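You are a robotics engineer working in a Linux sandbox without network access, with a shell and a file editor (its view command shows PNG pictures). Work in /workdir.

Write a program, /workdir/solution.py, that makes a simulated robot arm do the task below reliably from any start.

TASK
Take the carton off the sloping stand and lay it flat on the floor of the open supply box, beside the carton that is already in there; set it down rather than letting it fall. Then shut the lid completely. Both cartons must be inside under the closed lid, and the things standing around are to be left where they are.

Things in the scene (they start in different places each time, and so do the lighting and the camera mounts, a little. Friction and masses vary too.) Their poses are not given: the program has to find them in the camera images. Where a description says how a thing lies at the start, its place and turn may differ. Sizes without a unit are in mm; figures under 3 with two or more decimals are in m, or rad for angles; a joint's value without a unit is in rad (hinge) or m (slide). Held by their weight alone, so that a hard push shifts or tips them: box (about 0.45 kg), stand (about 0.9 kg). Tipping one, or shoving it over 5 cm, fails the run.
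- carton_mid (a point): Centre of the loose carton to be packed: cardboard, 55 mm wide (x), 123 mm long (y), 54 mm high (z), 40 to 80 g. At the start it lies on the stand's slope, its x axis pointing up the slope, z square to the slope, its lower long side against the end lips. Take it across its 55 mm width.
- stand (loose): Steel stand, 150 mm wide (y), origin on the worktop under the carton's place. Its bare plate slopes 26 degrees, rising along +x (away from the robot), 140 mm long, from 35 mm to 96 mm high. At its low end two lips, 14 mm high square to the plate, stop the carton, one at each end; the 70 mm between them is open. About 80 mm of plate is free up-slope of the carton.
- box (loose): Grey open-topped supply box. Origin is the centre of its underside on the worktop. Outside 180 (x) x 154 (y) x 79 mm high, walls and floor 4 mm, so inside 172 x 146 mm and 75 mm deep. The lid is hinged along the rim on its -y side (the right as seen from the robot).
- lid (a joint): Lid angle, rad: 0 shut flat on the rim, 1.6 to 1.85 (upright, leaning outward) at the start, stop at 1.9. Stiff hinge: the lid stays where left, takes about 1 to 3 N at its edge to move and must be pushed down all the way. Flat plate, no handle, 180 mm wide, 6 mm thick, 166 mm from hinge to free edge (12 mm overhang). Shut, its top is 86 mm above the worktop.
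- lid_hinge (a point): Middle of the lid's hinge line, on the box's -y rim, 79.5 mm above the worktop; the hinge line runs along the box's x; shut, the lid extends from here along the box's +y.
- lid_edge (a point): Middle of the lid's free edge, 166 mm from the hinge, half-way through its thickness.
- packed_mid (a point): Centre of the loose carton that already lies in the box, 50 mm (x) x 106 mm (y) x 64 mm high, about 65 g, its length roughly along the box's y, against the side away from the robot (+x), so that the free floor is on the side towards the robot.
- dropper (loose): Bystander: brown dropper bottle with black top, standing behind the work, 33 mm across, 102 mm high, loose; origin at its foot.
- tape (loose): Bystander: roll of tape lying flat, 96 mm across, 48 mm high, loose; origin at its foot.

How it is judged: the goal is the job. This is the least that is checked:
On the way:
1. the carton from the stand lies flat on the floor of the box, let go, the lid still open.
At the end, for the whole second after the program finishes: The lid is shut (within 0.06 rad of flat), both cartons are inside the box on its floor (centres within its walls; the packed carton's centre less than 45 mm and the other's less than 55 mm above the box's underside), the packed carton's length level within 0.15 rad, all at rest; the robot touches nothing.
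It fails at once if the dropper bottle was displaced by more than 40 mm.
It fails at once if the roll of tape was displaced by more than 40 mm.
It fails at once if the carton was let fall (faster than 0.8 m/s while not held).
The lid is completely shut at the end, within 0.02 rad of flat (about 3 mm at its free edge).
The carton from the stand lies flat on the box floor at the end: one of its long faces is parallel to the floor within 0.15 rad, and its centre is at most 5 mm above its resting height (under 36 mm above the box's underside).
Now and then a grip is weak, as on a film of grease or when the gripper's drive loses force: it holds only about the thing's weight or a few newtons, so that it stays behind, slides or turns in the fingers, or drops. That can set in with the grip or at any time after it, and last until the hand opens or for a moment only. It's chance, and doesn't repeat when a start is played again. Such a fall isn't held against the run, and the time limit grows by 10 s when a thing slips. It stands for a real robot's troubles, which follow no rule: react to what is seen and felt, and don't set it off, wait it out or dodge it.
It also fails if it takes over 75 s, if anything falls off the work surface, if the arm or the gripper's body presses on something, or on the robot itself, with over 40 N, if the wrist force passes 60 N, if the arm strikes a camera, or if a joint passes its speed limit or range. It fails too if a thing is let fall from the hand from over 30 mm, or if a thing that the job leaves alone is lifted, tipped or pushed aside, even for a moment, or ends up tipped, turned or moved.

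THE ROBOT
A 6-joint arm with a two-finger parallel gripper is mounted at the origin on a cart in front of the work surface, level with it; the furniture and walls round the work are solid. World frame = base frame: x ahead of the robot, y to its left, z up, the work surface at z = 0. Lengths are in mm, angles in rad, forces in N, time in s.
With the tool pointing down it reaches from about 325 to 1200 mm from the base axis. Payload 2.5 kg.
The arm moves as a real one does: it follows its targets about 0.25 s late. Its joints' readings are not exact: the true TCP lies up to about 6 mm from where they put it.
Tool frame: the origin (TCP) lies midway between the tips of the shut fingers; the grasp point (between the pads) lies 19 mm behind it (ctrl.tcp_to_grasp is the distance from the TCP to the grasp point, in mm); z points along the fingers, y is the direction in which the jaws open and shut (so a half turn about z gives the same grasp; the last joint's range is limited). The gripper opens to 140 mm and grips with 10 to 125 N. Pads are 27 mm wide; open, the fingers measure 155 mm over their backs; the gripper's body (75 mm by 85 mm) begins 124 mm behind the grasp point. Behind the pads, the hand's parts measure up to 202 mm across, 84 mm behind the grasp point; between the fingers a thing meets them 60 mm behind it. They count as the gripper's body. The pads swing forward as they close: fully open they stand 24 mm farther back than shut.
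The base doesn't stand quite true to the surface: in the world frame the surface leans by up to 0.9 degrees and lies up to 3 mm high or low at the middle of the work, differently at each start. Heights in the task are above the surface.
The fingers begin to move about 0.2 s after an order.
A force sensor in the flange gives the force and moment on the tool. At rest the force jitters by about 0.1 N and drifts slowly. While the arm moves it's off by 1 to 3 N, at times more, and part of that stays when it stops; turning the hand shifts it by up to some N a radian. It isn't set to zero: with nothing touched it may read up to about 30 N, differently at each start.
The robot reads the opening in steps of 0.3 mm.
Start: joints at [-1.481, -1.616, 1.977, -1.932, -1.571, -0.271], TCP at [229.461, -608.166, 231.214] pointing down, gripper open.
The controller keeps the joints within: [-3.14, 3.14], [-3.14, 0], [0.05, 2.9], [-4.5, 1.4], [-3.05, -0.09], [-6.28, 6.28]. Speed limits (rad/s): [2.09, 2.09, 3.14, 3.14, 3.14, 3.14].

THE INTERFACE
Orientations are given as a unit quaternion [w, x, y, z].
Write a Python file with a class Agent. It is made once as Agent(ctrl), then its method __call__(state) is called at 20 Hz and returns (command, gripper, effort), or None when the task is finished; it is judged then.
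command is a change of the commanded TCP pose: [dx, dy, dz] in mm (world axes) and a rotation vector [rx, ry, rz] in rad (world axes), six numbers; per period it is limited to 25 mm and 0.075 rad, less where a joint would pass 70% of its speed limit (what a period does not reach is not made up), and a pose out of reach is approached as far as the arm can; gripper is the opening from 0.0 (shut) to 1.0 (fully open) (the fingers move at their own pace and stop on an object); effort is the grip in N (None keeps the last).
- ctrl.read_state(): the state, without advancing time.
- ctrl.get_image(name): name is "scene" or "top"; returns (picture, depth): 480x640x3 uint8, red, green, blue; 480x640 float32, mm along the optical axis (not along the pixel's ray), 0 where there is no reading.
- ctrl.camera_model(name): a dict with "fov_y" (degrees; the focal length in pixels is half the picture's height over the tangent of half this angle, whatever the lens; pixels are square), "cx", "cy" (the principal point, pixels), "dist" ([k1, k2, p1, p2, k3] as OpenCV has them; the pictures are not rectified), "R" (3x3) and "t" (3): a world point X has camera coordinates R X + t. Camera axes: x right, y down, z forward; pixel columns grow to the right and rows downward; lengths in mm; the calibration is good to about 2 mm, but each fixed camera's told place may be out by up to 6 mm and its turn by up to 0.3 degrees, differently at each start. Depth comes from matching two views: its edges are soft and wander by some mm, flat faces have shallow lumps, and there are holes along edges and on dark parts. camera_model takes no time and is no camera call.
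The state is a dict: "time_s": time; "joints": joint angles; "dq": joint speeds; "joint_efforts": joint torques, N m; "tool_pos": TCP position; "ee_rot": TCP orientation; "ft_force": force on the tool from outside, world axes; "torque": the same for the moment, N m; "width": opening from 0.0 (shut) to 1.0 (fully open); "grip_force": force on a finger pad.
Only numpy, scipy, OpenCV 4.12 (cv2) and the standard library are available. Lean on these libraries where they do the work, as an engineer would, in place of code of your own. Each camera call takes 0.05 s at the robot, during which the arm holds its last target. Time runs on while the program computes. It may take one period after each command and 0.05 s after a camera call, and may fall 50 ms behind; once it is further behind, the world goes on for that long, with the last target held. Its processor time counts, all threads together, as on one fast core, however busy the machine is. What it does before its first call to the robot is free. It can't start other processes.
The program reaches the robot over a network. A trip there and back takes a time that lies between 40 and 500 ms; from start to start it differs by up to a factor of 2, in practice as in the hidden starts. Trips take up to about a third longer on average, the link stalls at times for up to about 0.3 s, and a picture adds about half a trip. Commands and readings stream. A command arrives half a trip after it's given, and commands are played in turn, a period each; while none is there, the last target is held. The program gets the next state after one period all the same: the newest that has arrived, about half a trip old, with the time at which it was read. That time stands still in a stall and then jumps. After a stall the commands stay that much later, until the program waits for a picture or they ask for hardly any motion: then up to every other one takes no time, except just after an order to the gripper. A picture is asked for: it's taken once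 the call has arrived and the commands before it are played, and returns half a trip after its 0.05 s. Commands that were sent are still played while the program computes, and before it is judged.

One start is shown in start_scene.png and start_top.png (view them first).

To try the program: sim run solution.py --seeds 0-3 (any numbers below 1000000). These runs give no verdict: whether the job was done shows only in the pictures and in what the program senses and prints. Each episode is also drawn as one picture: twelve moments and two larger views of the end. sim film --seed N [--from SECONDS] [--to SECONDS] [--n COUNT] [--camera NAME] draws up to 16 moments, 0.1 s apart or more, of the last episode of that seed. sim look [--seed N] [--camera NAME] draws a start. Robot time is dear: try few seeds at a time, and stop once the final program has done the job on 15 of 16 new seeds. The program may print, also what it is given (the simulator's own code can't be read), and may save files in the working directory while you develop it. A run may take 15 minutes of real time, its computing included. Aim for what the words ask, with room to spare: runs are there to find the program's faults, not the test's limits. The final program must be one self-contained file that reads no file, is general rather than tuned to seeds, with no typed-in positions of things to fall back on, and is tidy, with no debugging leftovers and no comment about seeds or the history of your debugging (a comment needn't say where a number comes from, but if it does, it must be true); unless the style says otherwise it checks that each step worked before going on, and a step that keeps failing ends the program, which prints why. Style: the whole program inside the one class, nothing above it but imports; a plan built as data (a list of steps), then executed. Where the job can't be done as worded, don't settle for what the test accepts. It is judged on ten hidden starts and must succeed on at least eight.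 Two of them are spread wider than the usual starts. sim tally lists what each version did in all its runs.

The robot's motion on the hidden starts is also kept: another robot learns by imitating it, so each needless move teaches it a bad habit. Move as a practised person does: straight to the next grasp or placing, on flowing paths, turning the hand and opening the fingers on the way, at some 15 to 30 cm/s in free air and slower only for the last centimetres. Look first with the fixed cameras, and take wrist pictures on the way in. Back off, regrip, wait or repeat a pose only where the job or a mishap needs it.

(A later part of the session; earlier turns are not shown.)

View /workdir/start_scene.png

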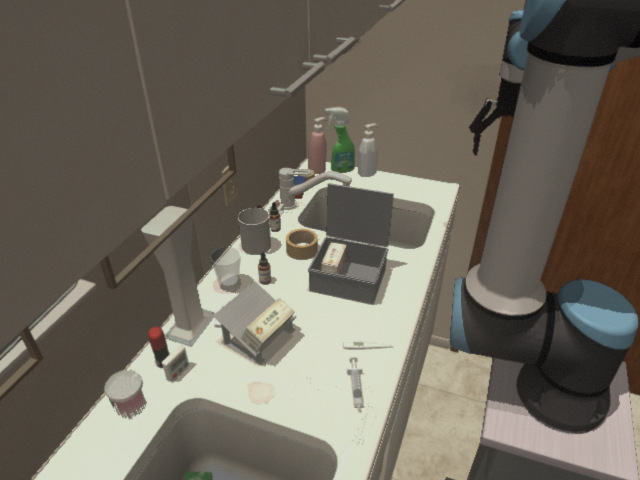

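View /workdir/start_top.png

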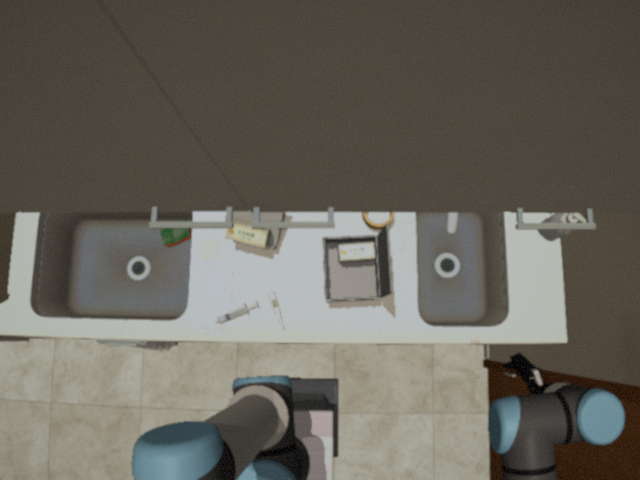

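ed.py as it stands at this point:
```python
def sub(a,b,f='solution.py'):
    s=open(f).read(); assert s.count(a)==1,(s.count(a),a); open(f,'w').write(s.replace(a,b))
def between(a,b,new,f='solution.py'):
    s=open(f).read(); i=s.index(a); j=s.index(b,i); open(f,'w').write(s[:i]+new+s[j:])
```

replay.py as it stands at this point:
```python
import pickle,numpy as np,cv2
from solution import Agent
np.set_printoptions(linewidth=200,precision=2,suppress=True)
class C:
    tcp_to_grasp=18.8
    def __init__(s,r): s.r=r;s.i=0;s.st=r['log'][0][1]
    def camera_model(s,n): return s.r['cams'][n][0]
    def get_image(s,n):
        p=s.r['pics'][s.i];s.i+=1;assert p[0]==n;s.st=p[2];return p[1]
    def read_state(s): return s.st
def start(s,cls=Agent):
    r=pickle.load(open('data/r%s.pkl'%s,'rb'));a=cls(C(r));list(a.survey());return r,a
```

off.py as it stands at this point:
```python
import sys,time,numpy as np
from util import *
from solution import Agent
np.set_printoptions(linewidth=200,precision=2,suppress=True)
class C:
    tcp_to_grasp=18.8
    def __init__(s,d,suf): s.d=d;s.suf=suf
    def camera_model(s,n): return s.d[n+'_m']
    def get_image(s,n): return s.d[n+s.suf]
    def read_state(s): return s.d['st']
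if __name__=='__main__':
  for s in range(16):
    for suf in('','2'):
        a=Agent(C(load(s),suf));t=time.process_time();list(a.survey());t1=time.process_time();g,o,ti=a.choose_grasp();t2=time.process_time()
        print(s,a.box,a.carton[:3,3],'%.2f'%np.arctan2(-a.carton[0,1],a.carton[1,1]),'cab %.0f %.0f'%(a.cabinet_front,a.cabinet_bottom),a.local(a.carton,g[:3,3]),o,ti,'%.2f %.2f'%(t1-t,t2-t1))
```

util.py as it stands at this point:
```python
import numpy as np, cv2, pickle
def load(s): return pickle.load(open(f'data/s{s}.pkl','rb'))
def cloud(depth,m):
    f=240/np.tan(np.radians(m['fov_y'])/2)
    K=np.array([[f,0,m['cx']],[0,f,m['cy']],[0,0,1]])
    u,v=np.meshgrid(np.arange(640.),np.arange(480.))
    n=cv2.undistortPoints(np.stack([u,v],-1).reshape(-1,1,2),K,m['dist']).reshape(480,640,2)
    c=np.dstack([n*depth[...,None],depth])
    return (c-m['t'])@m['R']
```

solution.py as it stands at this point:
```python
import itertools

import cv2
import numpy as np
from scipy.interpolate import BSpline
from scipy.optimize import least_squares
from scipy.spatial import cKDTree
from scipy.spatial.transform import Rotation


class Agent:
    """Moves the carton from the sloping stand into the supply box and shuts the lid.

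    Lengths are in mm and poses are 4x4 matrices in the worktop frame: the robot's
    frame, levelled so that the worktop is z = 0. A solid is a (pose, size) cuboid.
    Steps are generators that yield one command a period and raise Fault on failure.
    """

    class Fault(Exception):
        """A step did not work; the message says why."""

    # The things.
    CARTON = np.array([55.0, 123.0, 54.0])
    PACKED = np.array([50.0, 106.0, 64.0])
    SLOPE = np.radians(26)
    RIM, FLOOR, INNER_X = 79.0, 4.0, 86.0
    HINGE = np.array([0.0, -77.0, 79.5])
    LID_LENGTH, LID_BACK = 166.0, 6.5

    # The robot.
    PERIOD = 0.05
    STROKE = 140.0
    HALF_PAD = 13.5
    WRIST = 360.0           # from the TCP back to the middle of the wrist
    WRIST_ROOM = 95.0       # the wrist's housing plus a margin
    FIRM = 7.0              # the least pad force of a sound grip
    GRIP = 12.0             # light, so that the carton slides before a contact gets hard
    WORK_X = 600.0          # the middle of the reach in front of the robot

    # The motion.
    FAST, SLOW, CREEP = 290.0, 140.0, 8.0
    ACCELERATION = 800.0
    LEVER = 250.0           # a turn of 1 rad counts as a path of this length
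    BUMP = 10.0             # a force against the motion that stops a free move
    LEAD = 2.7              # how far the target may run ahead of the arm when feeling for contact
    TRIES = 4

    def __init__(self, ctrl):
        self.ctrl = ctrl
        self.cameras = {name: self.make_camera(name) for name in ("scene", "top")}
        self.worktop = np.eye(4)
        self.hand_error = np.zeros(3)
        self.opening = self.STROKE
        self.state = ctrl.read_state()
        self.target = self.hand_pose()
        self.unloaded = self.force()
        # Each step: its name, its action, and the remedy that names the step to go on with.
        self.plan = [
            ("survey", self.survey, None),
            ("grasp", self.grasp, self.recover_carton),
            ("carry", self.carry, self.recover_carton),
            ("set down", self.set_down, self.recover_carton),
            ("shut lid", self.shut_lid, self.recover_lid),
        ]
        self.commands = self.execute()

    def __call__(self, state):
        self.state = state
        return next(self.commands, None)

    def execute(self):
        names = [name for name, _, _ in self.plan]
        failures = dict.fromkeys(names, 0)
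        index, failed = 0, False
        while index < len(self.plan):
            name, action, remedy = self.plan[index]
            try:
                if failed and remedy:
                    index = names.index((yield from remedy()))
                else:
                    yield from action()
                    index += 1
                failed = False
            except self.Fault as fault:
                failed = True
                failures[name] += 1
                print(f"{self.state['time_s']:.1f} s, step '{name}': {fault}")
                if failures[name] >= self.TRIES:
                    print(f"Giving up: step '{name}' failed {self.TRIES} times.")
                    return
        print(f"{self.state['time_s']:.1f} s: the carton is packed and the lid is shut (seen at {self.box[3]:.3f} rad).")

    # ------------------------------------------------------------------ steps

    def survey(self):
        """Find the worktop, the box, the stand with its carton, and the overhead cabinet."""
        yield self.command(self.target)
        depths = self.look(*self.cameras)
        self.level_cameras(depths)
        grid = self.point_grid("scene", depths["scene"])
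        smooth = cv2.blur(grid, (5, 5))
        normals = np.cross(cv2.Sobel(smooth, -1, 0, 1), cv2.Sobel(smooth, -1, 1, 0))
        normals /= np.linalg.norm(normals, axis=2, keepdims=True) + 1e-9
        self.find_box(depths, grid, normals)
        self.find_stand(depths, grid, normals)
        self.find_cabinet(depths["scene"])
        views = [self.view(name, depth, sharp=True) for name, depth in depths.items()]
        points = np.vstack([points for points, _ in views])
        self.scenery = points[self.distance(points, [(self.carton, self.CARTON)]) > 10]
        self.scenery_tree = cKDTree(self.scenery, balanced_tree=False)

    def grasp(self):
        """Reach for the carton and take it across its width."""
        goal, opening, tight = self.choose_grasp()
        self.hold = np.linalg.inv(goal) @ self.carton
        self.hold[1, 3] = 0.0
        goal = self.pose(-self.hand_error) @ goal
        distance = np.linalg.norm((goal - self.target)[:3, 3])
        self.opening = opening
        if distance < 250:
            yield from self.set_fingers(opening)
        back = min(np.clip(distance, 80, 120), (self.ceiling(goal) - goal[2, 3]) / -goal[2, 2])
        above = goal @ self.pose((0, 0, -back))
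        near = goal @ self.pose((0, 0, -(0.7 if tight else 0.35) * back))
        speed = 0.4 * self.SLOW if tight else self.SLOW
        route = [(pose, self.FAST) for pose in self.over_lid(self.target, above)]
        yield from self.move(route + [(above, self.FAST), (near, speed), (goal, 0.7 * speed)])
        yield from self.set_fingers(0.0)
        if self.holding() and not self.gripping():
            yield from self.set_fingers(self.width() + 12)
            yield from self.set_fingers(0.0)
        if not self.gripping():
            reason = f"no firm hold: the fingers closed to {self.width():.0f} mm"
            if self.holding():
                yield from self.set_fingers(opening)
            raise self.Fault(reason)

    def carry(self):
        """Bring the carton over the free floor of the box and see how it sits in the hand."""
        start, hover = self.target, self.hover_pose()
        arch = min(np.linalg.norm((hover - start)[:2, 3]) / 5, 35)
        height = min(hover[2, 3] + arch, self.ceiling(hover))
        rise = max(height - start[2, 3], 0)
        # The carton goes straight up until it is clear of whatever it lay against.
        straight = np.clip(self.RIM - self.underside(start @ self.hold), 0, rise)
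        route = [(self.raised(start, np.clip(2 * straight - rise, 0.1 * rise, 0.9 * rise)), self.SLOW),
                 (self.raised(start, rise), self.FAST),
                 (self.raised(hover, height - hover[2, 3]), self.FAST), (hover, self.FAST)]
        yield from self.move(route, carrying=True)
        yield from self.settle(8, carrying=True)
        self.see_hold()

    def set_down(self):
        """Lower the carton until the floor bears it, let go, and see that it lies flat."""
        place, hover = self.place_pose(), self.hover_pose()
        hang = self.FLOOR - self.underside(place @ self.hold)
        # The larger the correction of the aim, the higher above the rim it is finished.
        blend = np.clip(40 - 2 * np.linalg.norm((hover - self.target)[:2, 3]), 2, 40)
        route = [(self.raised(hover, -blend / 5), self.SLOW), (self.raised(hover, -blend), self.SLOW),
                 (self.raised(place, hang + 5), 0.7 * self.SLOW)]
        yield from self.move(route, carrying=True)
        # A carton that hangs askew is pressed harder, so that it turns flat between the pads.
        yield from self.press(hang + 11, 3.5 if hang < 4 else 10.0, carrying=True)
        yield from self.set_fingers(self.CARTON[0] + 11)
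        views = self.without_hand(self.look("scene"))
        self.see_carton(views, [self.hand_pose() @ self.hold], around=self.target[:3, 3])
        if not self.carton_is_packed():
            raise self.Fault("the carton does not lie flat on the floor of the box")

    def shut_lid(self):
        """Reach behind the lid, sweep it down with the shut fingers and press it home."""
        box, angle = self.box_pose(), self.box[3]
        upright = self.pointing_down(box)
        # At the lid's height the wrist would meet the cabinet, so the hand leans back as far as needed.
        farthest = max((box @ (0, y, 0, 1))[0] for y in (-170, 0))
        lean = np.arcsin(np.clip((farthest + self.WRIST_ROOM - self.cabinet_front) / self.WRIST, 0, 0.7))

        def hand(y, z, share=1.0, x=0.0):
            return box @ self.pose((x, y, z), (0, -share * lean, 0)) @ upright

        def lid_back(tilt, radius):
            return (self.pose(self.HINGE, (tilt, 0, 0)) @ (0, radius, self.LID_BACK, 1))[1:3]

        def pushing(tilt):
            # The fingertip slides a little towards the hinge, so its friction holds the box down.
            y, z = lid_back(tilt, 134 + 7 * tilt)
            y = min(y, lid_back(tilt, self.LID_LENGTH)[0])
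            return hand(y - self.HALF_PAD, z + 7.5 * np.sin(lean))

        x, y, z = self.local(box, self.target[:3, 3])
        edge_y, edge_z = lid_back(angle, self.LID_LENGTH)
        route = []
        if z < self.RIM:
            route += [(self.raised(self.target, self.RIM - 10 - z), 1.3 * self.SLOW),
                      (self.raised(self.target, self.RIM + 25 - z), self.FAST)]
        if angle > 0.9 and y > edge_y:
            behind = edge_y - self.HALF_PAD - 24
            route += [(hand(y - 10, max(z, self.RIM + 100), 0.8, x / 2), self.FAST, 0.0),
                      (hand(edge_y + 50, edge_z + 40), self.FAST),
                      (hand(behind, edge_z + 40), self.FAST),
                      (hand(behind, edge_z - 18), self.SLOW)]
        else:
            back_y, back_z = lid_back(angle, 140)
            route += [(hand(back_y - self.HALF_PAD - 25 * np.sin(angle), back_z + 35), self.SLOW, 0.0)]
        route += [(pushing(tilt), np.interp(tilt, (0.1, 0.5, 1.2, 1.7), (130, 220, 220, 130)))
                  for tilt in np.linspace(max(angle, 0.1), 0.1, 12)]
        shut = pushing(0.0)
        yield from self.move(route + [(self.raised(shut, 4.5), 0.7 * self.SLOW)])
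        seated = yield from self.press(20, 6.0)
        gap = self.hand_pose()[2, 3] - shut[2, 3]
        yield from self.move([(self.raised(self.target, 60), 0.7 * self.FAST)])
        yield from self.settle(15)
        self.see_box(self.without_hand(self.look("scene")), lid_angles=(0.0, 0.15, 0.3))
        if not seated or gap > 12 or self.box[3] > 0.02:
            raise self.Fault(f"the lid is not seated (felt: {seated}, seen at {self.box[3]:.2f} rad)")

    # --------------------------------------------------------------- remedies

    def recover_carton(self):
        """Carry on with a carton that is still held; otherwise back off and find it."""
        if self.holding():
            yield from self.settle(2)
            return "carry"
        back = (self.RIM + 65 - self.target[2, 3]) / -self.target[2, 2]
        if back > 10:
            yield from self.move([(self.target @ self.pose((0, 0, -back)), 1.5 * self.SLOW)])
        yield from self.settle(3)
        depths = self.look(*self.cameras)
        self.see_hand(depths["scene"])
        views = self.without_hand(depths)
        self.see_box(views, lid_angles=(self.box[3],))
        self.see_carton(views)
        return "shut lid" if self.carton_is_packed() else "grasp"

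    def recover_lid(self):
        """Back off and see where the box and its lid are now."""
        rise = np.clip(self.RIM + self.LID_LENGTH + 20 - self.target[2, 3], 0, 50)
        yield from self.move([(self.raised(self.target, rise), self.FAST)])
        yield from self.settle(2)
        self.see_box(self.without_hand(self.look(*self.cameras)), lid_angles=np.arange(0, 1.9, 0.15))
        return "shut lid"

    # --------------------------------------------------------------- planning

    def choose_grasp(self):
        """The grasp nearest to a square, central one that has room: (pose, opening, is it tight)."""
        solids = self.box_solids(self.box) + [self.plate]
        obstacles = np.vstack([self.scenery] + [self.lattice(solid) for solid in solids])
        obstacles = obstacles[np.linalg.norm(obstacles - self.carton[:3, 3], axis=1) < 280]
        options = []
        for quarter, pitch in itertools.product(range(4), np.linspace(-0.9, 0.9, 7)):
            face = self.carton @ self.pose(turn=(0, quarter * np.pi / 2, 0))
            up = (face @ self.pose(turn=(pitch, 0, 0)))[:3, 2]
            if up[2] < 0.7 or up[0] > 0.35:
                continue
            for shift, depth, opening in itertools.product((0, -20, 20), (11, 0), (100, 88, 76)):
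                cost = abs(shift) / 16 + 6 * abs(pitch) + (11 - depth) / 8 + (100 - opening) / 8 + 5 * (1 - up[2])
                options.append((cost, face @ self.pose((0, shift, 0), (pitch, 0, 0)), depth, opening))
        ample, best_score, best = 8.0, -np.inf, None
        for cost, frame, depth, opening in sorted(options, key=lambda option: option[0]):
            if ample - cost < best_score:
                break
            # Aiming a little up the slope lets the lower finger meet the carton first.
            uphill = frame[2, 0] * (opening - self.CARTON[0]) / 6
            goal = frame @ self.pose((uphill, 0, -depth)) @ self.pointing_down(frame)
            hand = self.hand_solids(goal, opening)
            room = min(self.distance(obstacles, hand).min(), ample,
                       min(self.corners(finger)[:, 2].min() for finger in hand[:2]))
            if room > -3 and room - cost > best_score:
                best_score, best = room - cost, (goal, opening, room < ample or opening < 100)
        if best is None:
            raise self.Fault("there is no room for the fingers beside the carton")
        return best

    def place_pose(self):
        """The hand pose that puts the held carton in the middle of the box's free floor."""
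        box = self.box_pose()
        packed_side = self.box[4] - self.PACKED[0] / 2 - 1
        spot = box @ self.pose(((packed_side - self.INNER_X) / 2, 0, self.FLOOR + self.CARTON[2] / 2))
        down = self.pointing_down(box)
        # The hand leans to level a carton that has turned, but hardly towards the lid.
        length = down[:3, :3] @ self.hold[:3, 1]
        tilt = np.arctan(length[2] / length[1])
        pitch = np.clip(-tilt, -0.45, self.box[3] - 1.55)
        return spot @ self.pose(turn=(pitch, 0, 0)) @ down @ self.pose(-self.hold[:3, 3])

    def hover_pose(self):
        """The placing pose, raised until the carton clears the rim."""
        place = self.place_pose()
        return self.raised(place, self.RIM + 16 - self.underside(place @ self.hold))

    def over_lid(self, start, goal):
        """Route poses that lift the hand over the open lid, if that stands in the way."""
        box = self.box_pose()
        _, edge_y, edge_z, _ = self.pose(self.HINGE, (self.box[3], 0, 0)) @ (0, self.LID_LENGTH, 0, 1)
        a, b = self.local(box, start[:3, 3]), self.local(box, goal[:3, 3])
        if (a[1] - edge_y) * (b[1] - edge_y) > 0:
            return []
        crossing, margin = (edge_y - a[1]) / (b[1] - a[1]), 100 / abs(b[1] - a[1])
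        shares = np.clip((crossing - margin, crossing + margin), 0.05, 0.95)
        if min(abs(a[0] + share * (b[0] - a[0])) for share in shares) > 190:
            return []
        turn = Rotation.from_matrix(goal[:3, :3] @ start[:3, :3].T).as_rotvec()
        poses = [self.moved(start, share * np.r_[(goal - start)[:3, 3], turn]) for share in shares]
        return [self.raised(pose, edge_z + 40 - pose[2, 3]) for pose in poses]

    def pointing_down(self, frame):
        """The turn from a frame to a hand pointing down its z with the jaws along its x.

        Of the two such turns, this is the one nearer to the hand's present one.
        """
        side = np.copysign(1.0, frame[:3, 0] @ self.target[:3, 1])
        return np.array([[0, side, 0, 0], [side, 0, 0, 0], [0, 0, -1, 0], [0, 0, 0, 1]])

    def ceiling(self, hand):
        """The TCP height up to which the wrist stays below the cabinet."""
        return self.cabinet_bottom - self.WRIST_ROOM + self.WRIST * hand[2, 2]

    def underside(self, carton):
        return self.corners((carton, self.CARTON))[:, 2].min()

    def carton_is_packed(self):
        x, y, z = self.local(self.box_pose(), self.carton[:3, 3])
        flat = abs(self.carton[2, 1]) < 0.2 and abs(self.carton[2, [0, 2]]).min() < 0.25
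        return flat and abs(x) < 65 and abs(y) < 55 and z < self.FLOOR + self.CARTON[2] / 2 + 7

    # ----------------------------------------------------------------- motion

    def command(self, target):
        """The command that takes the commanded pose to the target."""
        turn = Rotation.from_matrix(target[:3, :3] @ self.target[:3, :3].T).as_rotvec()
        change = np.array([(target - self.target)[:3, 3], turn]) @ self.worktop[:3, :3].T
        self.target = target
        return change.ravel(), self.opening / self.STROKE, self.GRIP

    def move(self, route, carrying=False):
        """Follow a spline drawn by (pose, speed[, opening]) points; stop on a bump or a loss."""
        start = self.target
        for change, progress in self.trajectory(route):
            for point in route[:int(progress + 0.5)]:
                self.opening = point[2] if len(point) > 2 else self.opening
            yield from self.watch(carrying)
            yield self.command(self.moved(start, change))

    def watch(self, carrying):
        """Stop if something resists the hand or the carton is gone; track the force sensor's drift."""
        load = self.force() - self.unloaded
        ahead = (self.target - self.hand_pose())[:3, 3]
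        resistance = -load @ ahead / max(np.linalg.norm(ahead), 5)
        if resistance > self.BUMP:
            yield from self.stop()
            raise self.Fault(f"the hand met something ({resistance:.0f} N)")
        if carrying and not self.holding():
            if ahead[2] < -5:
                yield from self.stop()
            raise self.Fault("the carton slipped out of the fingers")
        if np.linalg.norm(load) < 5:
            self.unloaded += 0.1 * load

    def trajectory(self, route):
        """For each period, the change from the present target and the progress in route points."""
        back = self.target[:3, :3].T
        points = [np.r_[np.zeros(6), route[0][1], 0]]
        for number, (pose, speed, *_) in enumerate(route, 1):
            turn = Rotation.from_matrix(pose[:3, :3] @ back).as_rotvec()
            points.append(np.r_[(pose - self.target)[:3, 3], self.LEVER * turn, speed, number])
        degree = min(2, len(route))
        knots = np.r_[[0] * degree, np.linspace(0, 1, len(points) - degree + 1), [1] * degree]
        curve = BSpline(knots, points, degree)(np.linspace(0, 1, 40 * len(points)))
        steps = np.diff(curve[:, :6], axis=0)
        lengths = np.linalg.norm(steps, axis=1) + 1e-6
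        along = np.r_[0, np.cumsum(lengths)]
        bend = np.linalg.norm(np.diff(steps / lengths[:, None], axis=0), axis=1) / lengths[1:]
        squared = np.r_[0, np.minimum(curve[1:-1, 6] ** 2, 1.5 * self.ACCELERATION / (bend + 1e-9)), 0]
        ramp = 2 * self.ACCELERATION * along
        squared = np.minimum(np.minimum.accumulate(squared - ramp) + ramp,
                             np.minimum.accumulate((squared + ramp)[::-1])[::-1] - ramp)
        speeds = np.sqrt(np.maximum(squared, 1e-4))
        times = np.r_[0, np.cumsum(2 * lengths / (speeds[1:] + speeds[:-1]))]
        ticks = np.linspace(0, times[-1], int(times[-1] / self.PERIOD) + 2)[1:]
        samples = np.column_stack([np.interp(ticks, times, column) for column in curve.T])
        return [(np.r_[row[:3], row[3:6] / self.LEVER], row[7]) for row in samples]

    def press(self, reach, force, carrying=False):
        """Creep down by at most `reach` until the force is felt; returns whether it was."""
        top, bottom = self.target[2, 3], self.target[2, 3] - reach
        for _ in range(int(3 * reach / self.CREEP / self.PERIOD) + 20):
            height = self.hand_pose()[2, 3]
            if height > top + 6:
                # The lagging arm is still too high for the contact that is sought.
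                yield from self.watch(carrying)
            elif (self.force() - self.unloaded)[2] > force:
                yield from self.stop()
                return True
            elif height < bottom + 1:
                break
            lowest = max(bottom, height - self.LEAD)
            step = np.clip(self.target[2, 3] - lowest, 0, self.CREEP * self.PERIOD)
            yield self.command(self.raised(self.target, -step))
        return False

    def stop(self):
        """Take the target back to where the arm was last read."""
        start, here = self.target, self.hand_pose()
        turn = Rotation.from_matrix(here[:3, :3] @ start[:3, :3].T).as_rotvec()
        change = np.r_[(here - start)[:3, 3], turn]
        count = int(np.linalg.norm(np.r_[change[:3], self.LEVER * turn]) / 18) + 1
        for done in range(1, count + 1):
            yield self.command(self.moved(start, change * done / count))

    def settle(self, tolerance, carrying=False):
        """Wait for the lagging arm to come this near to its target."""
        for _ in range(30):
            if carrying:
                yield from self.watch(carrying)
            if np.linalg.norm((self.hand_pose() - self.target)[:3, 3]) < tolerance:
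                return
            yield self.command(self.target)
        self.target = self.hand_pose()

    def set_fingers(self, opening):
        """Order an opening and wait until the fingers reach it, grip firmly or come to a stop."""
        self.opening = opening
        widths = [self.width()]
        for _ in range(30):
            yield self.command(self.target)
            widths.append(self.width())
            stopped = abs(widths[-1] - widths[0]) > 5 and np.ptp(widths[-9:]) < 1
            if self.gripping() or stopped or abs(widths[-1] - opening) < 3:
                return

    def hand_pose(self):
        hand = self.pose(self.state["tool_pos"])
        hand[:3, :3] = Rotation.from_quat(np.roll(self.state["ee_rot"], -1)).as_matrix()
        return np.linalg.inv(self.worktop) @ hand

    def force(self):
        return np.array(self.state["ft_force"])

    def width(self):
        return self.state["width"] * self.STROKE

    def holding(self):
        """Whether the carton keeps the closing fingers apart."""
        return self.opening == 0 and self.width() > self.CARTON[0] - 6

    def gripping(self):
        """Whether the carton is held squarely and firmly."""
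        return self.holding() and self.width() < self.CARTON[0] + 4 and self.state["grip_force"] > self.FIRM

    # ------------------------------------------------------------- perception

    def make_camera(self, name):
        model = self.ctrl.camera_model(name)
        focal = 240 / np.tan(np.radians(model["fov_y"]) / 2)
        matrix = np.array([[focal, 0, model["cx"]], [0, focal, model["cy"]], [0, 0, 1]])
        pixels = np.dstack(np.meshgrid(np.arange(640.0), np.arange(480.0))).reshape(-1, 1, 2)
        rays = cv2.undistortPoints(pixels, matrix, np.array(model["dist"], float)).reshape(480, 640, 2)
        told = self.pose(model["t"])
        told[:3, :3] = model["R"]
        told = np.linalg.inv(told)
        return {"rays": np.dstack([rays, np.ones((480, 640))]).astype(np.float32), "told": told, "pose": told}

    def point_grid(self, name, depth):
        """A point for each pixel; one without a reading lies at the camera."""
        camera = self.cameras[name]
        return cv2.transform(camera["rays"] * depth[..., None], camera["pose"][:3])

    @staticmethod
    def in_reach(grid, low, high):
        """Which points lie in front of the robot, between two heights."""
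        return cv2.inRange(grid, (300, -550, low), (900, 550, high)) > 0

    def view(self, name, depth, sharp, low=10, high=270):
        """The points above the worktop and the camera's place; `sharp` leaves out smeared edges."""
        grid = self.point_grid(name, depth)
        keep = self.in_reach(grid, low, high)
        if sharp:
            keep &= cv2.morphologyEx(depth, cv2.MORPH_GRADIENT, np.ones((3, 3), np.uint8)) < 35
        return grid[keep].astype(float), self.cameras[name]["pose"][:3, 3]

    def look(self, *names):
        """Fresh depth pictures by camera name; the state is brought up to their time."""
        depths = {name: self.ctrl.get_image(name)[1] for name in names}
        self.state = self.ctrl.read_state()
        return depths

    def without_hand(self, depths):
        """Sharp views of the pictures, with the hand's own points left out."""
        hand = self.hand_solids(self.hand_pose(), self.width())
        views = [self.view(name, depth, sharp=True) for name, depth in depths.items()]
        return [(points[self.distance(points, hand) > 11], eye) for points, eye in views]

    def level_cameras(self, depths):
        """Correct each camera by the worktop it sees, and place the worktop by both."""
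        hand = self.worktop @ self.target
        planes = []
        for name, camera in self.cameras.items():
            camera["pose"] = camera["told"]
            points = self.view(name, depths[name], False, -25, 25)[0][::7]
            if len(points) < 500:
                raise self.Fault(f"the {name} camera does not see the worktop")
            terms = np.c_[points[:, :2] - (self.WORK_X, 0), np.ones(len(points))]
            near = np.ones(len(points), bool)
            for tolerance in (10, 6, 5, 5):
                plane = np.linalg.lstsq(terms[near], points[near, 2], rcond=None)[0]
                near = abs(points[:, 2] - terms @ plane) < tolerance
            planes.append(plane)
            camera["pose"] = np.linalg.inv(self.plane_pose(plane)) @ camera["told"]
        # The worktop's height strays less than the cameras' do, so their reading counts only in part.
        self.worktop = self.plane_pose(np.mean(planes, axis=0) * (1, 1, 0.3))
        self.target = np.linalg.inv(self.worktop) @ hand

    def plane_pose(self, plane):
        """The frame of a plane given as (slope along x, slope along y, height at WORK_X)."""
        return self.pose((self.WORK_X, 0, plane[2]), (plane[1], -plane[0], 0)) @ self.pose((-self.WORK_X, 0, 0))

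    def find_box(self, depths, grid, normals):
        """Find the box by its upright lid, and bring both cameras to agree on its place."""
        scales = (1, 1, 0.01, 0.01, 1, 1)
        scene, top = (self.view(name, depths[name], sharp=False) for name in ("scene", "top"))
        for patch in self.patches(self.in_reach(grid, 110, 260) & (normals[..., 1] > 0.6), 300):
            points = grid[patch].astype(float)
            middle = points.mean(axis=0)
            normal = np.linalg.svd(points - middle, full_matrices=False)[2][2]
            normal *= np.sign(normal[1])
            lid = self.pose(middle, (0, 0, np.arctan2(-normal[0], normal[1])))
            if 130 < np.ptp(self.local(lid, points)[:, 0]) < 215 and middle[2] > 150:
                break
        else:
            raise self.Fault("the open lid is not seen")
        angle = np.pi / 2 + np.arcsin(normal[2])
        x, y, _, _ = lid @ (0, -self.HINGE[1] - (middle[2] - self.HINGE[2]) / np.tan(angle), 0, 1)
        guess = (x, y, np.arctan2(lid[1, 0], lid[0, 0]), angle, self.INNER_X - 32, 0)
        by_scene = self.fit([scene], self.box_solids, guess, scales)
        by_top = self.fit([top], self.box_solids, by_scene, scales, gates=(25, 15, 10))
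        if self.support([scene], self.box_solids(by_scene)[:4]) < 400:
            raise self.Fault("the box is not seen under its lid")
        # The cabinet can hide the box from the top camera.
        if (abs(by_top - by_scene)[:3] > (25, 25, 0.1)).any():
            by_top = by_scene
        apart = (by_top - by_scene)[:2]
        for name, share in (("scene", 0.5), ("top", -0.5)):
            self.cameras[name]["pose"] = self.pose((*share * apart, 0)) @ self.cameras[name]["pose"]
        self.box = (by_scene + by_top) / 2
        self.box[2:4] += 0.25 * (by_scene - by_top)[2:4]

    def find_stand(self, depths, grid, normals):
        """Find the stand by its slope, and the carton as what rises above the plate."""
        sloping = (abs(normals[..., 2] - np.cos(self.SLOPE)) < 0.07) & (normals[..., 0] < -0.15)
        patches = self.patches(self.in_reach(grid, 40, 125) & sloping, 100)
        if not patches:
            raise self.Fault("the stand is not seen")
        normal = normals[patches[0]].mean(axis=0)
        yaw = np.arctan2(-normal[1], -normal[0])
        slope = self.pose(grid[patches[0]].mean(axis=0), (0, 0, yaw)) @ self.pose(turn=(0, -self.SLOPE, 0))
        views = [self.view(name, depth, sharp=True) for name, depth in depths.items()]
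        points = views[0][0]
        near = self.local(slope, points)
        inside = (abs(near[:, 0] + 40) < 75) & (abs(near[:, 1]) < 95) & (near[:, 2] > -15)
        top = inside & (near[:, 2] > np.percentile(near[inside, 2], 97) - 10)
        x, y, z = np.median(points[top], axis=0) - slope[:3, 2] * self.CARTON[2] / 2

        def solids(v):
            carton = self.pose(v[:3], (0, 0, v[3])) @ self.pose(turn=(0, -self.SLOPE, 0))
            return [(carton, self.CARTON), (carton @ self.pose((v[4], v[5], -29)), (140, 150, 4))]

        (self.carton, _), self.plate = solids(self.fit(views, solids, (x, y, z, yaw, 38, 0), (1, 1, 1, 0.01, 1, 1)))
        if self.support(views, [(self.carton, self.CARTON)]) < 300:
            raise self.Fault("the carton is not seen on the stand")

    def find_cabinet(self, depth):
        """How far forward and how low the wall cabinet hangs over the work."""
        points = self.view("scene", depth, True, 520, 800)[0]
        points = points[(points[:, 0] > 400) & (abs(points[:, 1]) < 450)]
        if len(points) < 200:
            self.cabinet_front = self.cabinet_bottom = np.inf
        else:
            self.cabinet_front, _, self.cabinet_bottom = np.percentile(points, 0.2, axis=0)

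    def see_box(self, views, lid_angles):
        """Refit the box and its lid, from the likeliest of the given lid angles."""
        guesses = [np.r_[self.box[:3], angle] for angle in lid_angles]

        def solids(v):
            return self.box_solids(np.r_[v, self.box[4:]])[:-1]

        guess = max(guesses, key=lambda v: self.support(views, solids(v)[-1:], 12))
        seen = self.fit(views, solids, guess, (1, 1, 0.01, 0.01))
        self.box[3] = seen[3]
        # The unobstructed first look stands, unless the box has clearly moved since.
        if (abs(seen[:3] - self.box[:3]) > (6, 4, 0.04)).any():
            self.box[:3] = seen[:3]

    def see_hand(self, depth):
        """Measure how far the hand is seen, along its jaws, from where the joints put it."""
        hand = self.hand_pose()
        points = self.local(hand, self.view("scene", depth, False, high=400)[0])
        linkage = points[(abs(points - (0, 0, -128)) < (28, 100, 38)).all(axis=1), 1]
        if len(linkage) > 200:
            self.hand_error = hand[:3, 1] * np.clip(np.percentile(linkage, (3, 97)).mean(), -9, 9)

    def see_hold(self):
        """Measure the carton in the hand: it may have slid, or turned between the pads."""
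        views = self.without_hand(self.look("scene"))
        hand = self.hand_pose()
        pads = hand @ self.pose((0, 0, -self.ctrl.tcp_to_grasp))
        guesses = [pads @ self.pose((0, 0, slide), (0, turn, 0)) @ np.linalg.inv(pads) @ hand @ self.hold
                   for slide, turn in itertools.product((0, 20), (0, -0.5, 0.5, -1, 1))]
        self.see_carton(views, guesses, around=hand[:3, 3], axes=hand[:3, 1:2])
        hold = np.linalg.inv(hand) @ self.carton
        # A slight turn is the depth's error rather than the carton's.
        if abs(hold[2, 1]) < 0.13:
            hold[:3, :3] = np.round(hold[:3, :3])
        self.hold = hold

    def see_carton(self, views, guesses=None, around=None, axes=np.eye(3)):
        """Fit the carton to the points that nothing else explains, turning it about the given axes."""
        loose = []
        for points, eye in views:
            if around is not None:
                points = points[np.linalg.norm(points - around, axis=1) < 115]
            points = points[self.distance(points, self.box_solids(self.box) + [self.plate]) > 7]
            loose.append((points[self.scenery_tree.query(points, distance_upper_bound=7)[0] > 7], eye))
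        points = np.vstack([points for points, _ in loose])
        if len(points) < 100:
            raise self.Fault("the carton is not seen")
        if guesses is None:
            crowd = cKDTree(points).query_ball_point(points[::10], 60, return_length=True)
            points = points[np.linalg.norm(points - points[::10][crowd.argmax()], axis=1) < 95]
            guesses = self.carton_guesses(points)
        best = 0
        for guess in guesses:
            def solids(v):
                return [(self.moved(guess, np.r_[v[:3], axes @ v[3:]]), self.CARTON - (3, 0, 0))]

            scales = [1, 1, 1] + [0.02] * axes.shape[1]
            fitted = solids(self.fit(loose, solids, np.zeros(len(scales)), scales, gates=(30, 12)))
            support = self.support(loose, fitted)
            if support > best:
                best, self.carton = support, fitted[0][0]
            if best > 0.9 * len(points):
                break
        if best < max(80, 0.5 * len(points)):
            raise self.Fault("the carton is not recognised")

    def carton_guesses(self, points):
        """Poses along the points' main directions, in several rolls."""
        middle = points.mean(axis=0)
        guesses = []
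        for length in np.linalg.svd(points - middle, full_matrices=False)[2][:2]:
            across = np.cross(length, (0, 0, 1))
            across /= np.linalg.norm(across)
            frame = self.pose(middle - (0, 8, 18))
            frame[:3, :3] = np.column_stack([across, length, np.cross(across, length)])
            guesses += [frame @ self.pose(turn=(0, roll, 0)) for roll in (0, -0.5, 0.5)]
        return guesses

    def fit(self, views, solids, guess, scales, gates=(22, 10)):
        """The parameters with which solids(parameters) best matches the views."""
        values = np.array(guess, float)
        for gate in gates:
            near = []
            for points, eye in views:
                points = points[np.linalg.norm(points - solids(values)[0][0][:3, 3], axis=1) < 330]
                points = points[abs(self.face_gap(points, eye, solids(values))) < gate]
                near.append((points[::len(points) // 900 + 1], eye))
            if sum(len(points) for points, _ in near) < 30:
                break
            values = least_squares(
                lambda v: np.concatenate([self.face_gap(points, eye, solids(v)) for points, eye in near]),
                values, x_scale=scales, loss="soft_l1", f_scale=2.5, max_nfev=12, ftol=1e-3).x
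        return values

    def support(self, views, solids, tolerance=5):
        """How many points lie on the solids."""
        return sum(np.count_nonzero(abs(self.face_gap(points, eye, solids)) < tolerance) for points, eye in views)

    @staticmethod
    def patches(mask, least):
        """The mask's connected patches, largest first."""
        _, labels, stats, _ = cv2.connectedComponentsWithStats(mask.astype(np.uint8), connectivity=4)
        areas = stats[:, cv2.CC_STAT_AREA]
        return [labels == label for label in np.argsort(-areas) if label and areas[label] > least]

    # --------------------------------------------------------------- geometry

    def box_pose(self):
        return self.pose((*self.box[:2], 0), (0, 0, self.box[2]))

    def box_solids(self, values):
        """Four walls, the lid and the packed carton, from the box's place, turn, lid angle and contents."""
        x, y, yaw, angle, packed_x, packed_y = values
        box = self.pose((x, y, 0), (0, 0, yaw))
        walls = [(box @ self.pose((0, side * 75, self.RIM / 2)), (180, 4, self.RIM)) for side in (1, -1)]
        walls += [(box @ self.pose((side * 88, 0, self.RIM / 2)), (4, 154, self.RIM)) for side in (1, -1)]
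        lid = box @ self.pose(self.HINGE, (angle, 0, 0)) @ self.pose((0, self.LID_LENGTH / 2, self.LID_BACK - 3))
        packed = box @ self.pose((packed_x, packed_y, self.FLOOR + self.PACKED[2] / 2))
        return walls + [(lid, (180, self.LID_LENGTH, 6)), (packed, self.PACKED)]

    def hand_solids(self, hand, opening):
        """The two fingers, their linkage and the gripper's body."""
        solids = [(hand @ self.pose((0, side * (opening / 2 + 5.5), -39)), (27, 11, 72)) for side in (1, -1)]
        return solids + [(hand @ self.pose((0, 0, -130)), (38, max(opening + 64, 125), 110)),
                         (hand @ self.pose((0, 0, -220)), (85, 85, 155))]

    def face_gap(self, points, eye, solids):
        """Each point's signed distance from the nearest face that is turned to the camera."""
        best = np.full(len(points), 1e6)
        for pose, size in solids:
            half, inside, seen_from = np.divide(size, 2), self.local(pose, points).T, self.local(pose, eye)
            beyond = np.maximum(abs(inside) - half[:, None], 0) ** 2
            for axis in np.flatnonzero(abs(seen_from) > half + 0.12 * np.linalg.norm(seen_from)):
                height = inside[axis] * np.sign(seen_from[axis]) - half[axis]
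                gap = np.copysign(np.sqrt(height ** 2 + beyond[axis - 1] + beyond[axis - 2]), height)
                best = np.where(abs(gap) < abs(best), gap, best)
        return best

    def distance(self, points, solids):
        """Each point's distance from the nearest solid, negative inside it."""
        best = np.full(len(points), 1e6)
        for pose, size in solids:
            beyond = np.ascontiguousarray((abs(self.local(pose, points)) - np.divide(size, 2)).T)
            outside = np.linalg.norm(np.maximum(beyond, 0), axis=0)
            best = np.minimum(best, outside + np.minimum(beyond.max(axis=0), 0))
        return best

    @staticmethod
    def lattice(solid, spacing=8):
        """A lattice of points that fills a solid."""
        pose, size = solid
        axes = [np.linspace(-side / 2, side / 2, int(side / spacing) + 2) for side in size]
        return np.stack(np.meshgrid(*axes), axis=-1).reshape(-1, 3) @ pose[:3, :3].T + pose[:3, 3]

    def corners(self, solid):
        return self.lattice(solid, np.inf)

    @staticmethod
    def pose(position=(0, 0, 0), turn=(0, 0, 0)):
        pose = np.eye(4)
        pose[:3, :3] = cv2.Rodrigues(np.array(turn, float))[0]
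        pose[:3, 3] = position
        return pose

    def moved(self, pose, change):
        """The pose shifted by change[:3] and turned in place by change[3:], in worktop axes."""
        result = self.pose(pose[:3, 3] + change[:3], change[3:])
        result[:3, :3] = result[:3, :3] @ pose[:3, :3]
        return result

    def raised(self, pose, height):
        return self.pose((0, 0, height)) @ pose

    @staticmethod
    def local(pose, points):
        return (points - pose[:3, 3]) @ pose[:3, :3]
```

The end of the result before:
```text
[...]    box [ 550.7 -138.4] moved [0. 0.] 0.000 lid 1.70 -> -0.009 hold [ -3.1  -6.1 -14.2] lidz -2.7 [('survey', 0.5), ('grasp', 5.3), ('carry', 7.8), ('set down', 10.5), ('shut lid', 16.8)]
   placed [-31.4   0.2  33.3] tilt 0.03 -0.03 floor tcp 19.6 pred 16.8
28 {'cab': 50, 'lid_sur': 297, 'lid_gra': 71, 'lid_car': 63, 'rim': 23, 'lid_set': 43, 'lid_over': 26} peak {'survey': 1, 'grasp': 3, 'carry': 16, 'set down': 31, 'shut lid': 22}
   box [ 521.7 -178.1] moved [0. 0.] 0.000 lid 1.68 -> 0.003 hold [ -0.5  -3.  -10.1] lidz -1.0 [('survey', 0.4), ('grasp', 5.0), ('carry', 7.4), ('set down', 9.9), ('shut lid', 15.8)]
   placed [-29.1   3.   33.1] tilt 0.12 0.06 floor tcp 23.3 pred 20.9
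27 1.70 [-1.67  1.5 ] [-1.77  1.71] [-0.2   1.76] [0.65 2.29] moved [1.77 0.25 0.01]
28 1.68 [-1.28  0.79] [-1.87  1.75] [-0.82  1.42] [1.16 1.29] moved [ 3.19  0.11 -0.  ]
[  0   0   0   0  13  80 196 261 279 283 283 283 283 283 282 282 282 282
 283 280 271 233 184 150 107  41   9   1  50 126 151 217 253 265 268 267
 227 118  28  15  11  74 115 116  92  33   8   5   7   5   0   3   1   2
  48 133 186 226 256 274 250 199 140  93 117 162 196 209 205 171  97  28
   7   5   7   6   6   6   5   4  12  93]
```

```bash
cd /workdir; python3 - <<'E'
from ed import *
sub("""the carton is packed and the lid is shut (seen at {self.box[3]:.3f} rad).")""","""carton packed, lid shut (seen at {self.box[3]:.3f} rad).")""")
sub('''        best = 0
        for guess in guesses:
            def solids(v):
                return [(self.moved(guess, np.r_[v[:3], axes @ v[3:]]), self.CARTON - (3, 0, 0))]

            scales = [1, 1, 1] + [0.02] * axes.shape[1]
''','''        size = self.CARTON - (3, 0, 0)  # a sharp view trims the carton's outline
        scales = [1, 1, 1] + [0.02] * axes.shape[1]
        best = 0
        for guess in guesses:
            def solids(v):
                return [(self.moved(guess, np.r_[v[:3], axes @ v[3:]]), size)]

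''')
sub("from the nearest face that is turned to the camera.","from the nearest face turned to the camera, edge-on faces aside.")
sub('''    def underside(self, carton):
''','''    def underside(self, carton):
        """The height of the carton's lowest corner."""
''')
sub('''    def carton_is_packed(self):
''','''    def carton_is_packed(self):
        """Whether the carton was last seen lying on a long face on the floor of the box."""
''')
sub('''    def execute(self):
''','''    def execute(self):
        """Run the plan; after a failed step, run its remedy and go on where that says."""
''')
sub('''    def make_camera(self, name):
''','''    def make_camera(self, name):
        """Each pixel's ray, with the camera's pose as told and as corrected."""
''')
E
python3 - <<'E'
import glob,re
from replay import *
from off import C as C0
from util import load
class S(Agent):
    def support(s,v,so,t=5):
        r=Agent.support(s,v,so,t);s.sup=getattr(s,'sup',[])+[r];return r
o=[]
for k in range(16):
    a=S(C0(load(k),'2'));list(a.survey());o.append(a.sup)
for f in glob.glob('data/r[0-9]*.pkl'):
    r,a=start(int(re.findall(r'\d+',f)[0]),S);o.append(a.sup)
print(np.min(o,0),np.median(o,0))
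E
sim run solution.py --seeds 1000-1007
```

```text
[1843 1550] [2327.5 1930.5]
seed 1000: ran (17.89 s, 0.22 s of it while the program computed)
  peaks (forces smoothed over 0.04 s; joint_speed as a share of its limit): {'wrist_N': 23.48, 'joint_speed': 0.44}
  printed:
    16.6 s: carton packed, lid shut (seen at -0.011 rad).
seed 1001: ran (17.97 s, 0.24 s of it while the program computed)
  peaks (forces smoothed over 0.04 s; joint_speed as a share of its limit): {'wrist_N': 18.71, 'joint_speed': 0.27}
  printed:
    16.6 s: carton packed, lid shut (seen at -0.013 rad).
seed 1002: ran (17.12 s, 0.21 s of it while the program computed)
  peaks (forces smoothed over 0.04 s; joint_speed as a share of its limit): {'wrist_N': 20.84, 'joint_speed': 0.39}
  printed:
    15.8 s: carton packed, lid shut (seen at -0.006 rad).
seed 1003: ran (17.47 s, 0.25 s of it while the program computed)
  peaks (forces smoothed over 0.04 s; joint_speed as a share of its limit): {'wrist_N': 26.6, 'joint_speed': 0.32}
  printed:
    16.1 s: carton packed, lid shut (seen at -0.003 rad).
seed 1004: ran (18.36 s, 0.21 s of it while the program computed)
  peaks (forces smoothed over 0.04 s; joint_speed as a share of its limit): {'wrist_N': 29.02, 'joint_speed': 0.33}
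  printed:
    17.0 s: carton packed, lid shut (seen at -0.011 rad).
seed 1005: ran (18.37 s, 0.2 s of it while the program computed)
  peaks (forces smoothed over 0.04 s; joint_speed as a share of its limit): {'wrist_N': 26.06, 'joint_speed': 0.38}
  printed:
    17.0 s: carton packed, lid shut (seen at -0.003 rad).
seed 1006: ran (17.32 s, 0.19 s of it while the program computed)
  peaks (forces smoothed over 0.04 s; joint_speed as a share of its limit): {'wrist_N': 20.68, 'joint_speed': 0.37}
  printed:
    16.0 s: carton packed, lid shut (seen at -0.002 rad).
seed 1007: ran (18.14 s, 0.26 s of it while the program computed)
  peaks (forces smoothed over 0.04 s; joint_speed as a share of its limit): {'wrist_N': 29.38, 'joint_speed': 0.4}
  printed:
    16.8 s: carton packed, lid shut (seen at 0.004 rad).
seed 1000 drawn, picture: /workdir/pics/film_56_1000.png
seed 1001 drawn, picture: /workdir/pics/film_56_1001.png
seed 1002 drawn, picture: /workdir/pics/film_56_1002.png
seed 1003 drawn, picture: /workdir/pics/film_56_1003.png
seed 1004 drawn, picture: /workdir/pics/film_56_1004.png
seed 1005 drawn, picture: /workdir/pics/film_56_1005.png
seed 1006 drawn, picture: /workdir/pics/film_56_1006.png
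seed 1007 drawn, picture: /workdir/pics/film_56_1007.png
8 run
```

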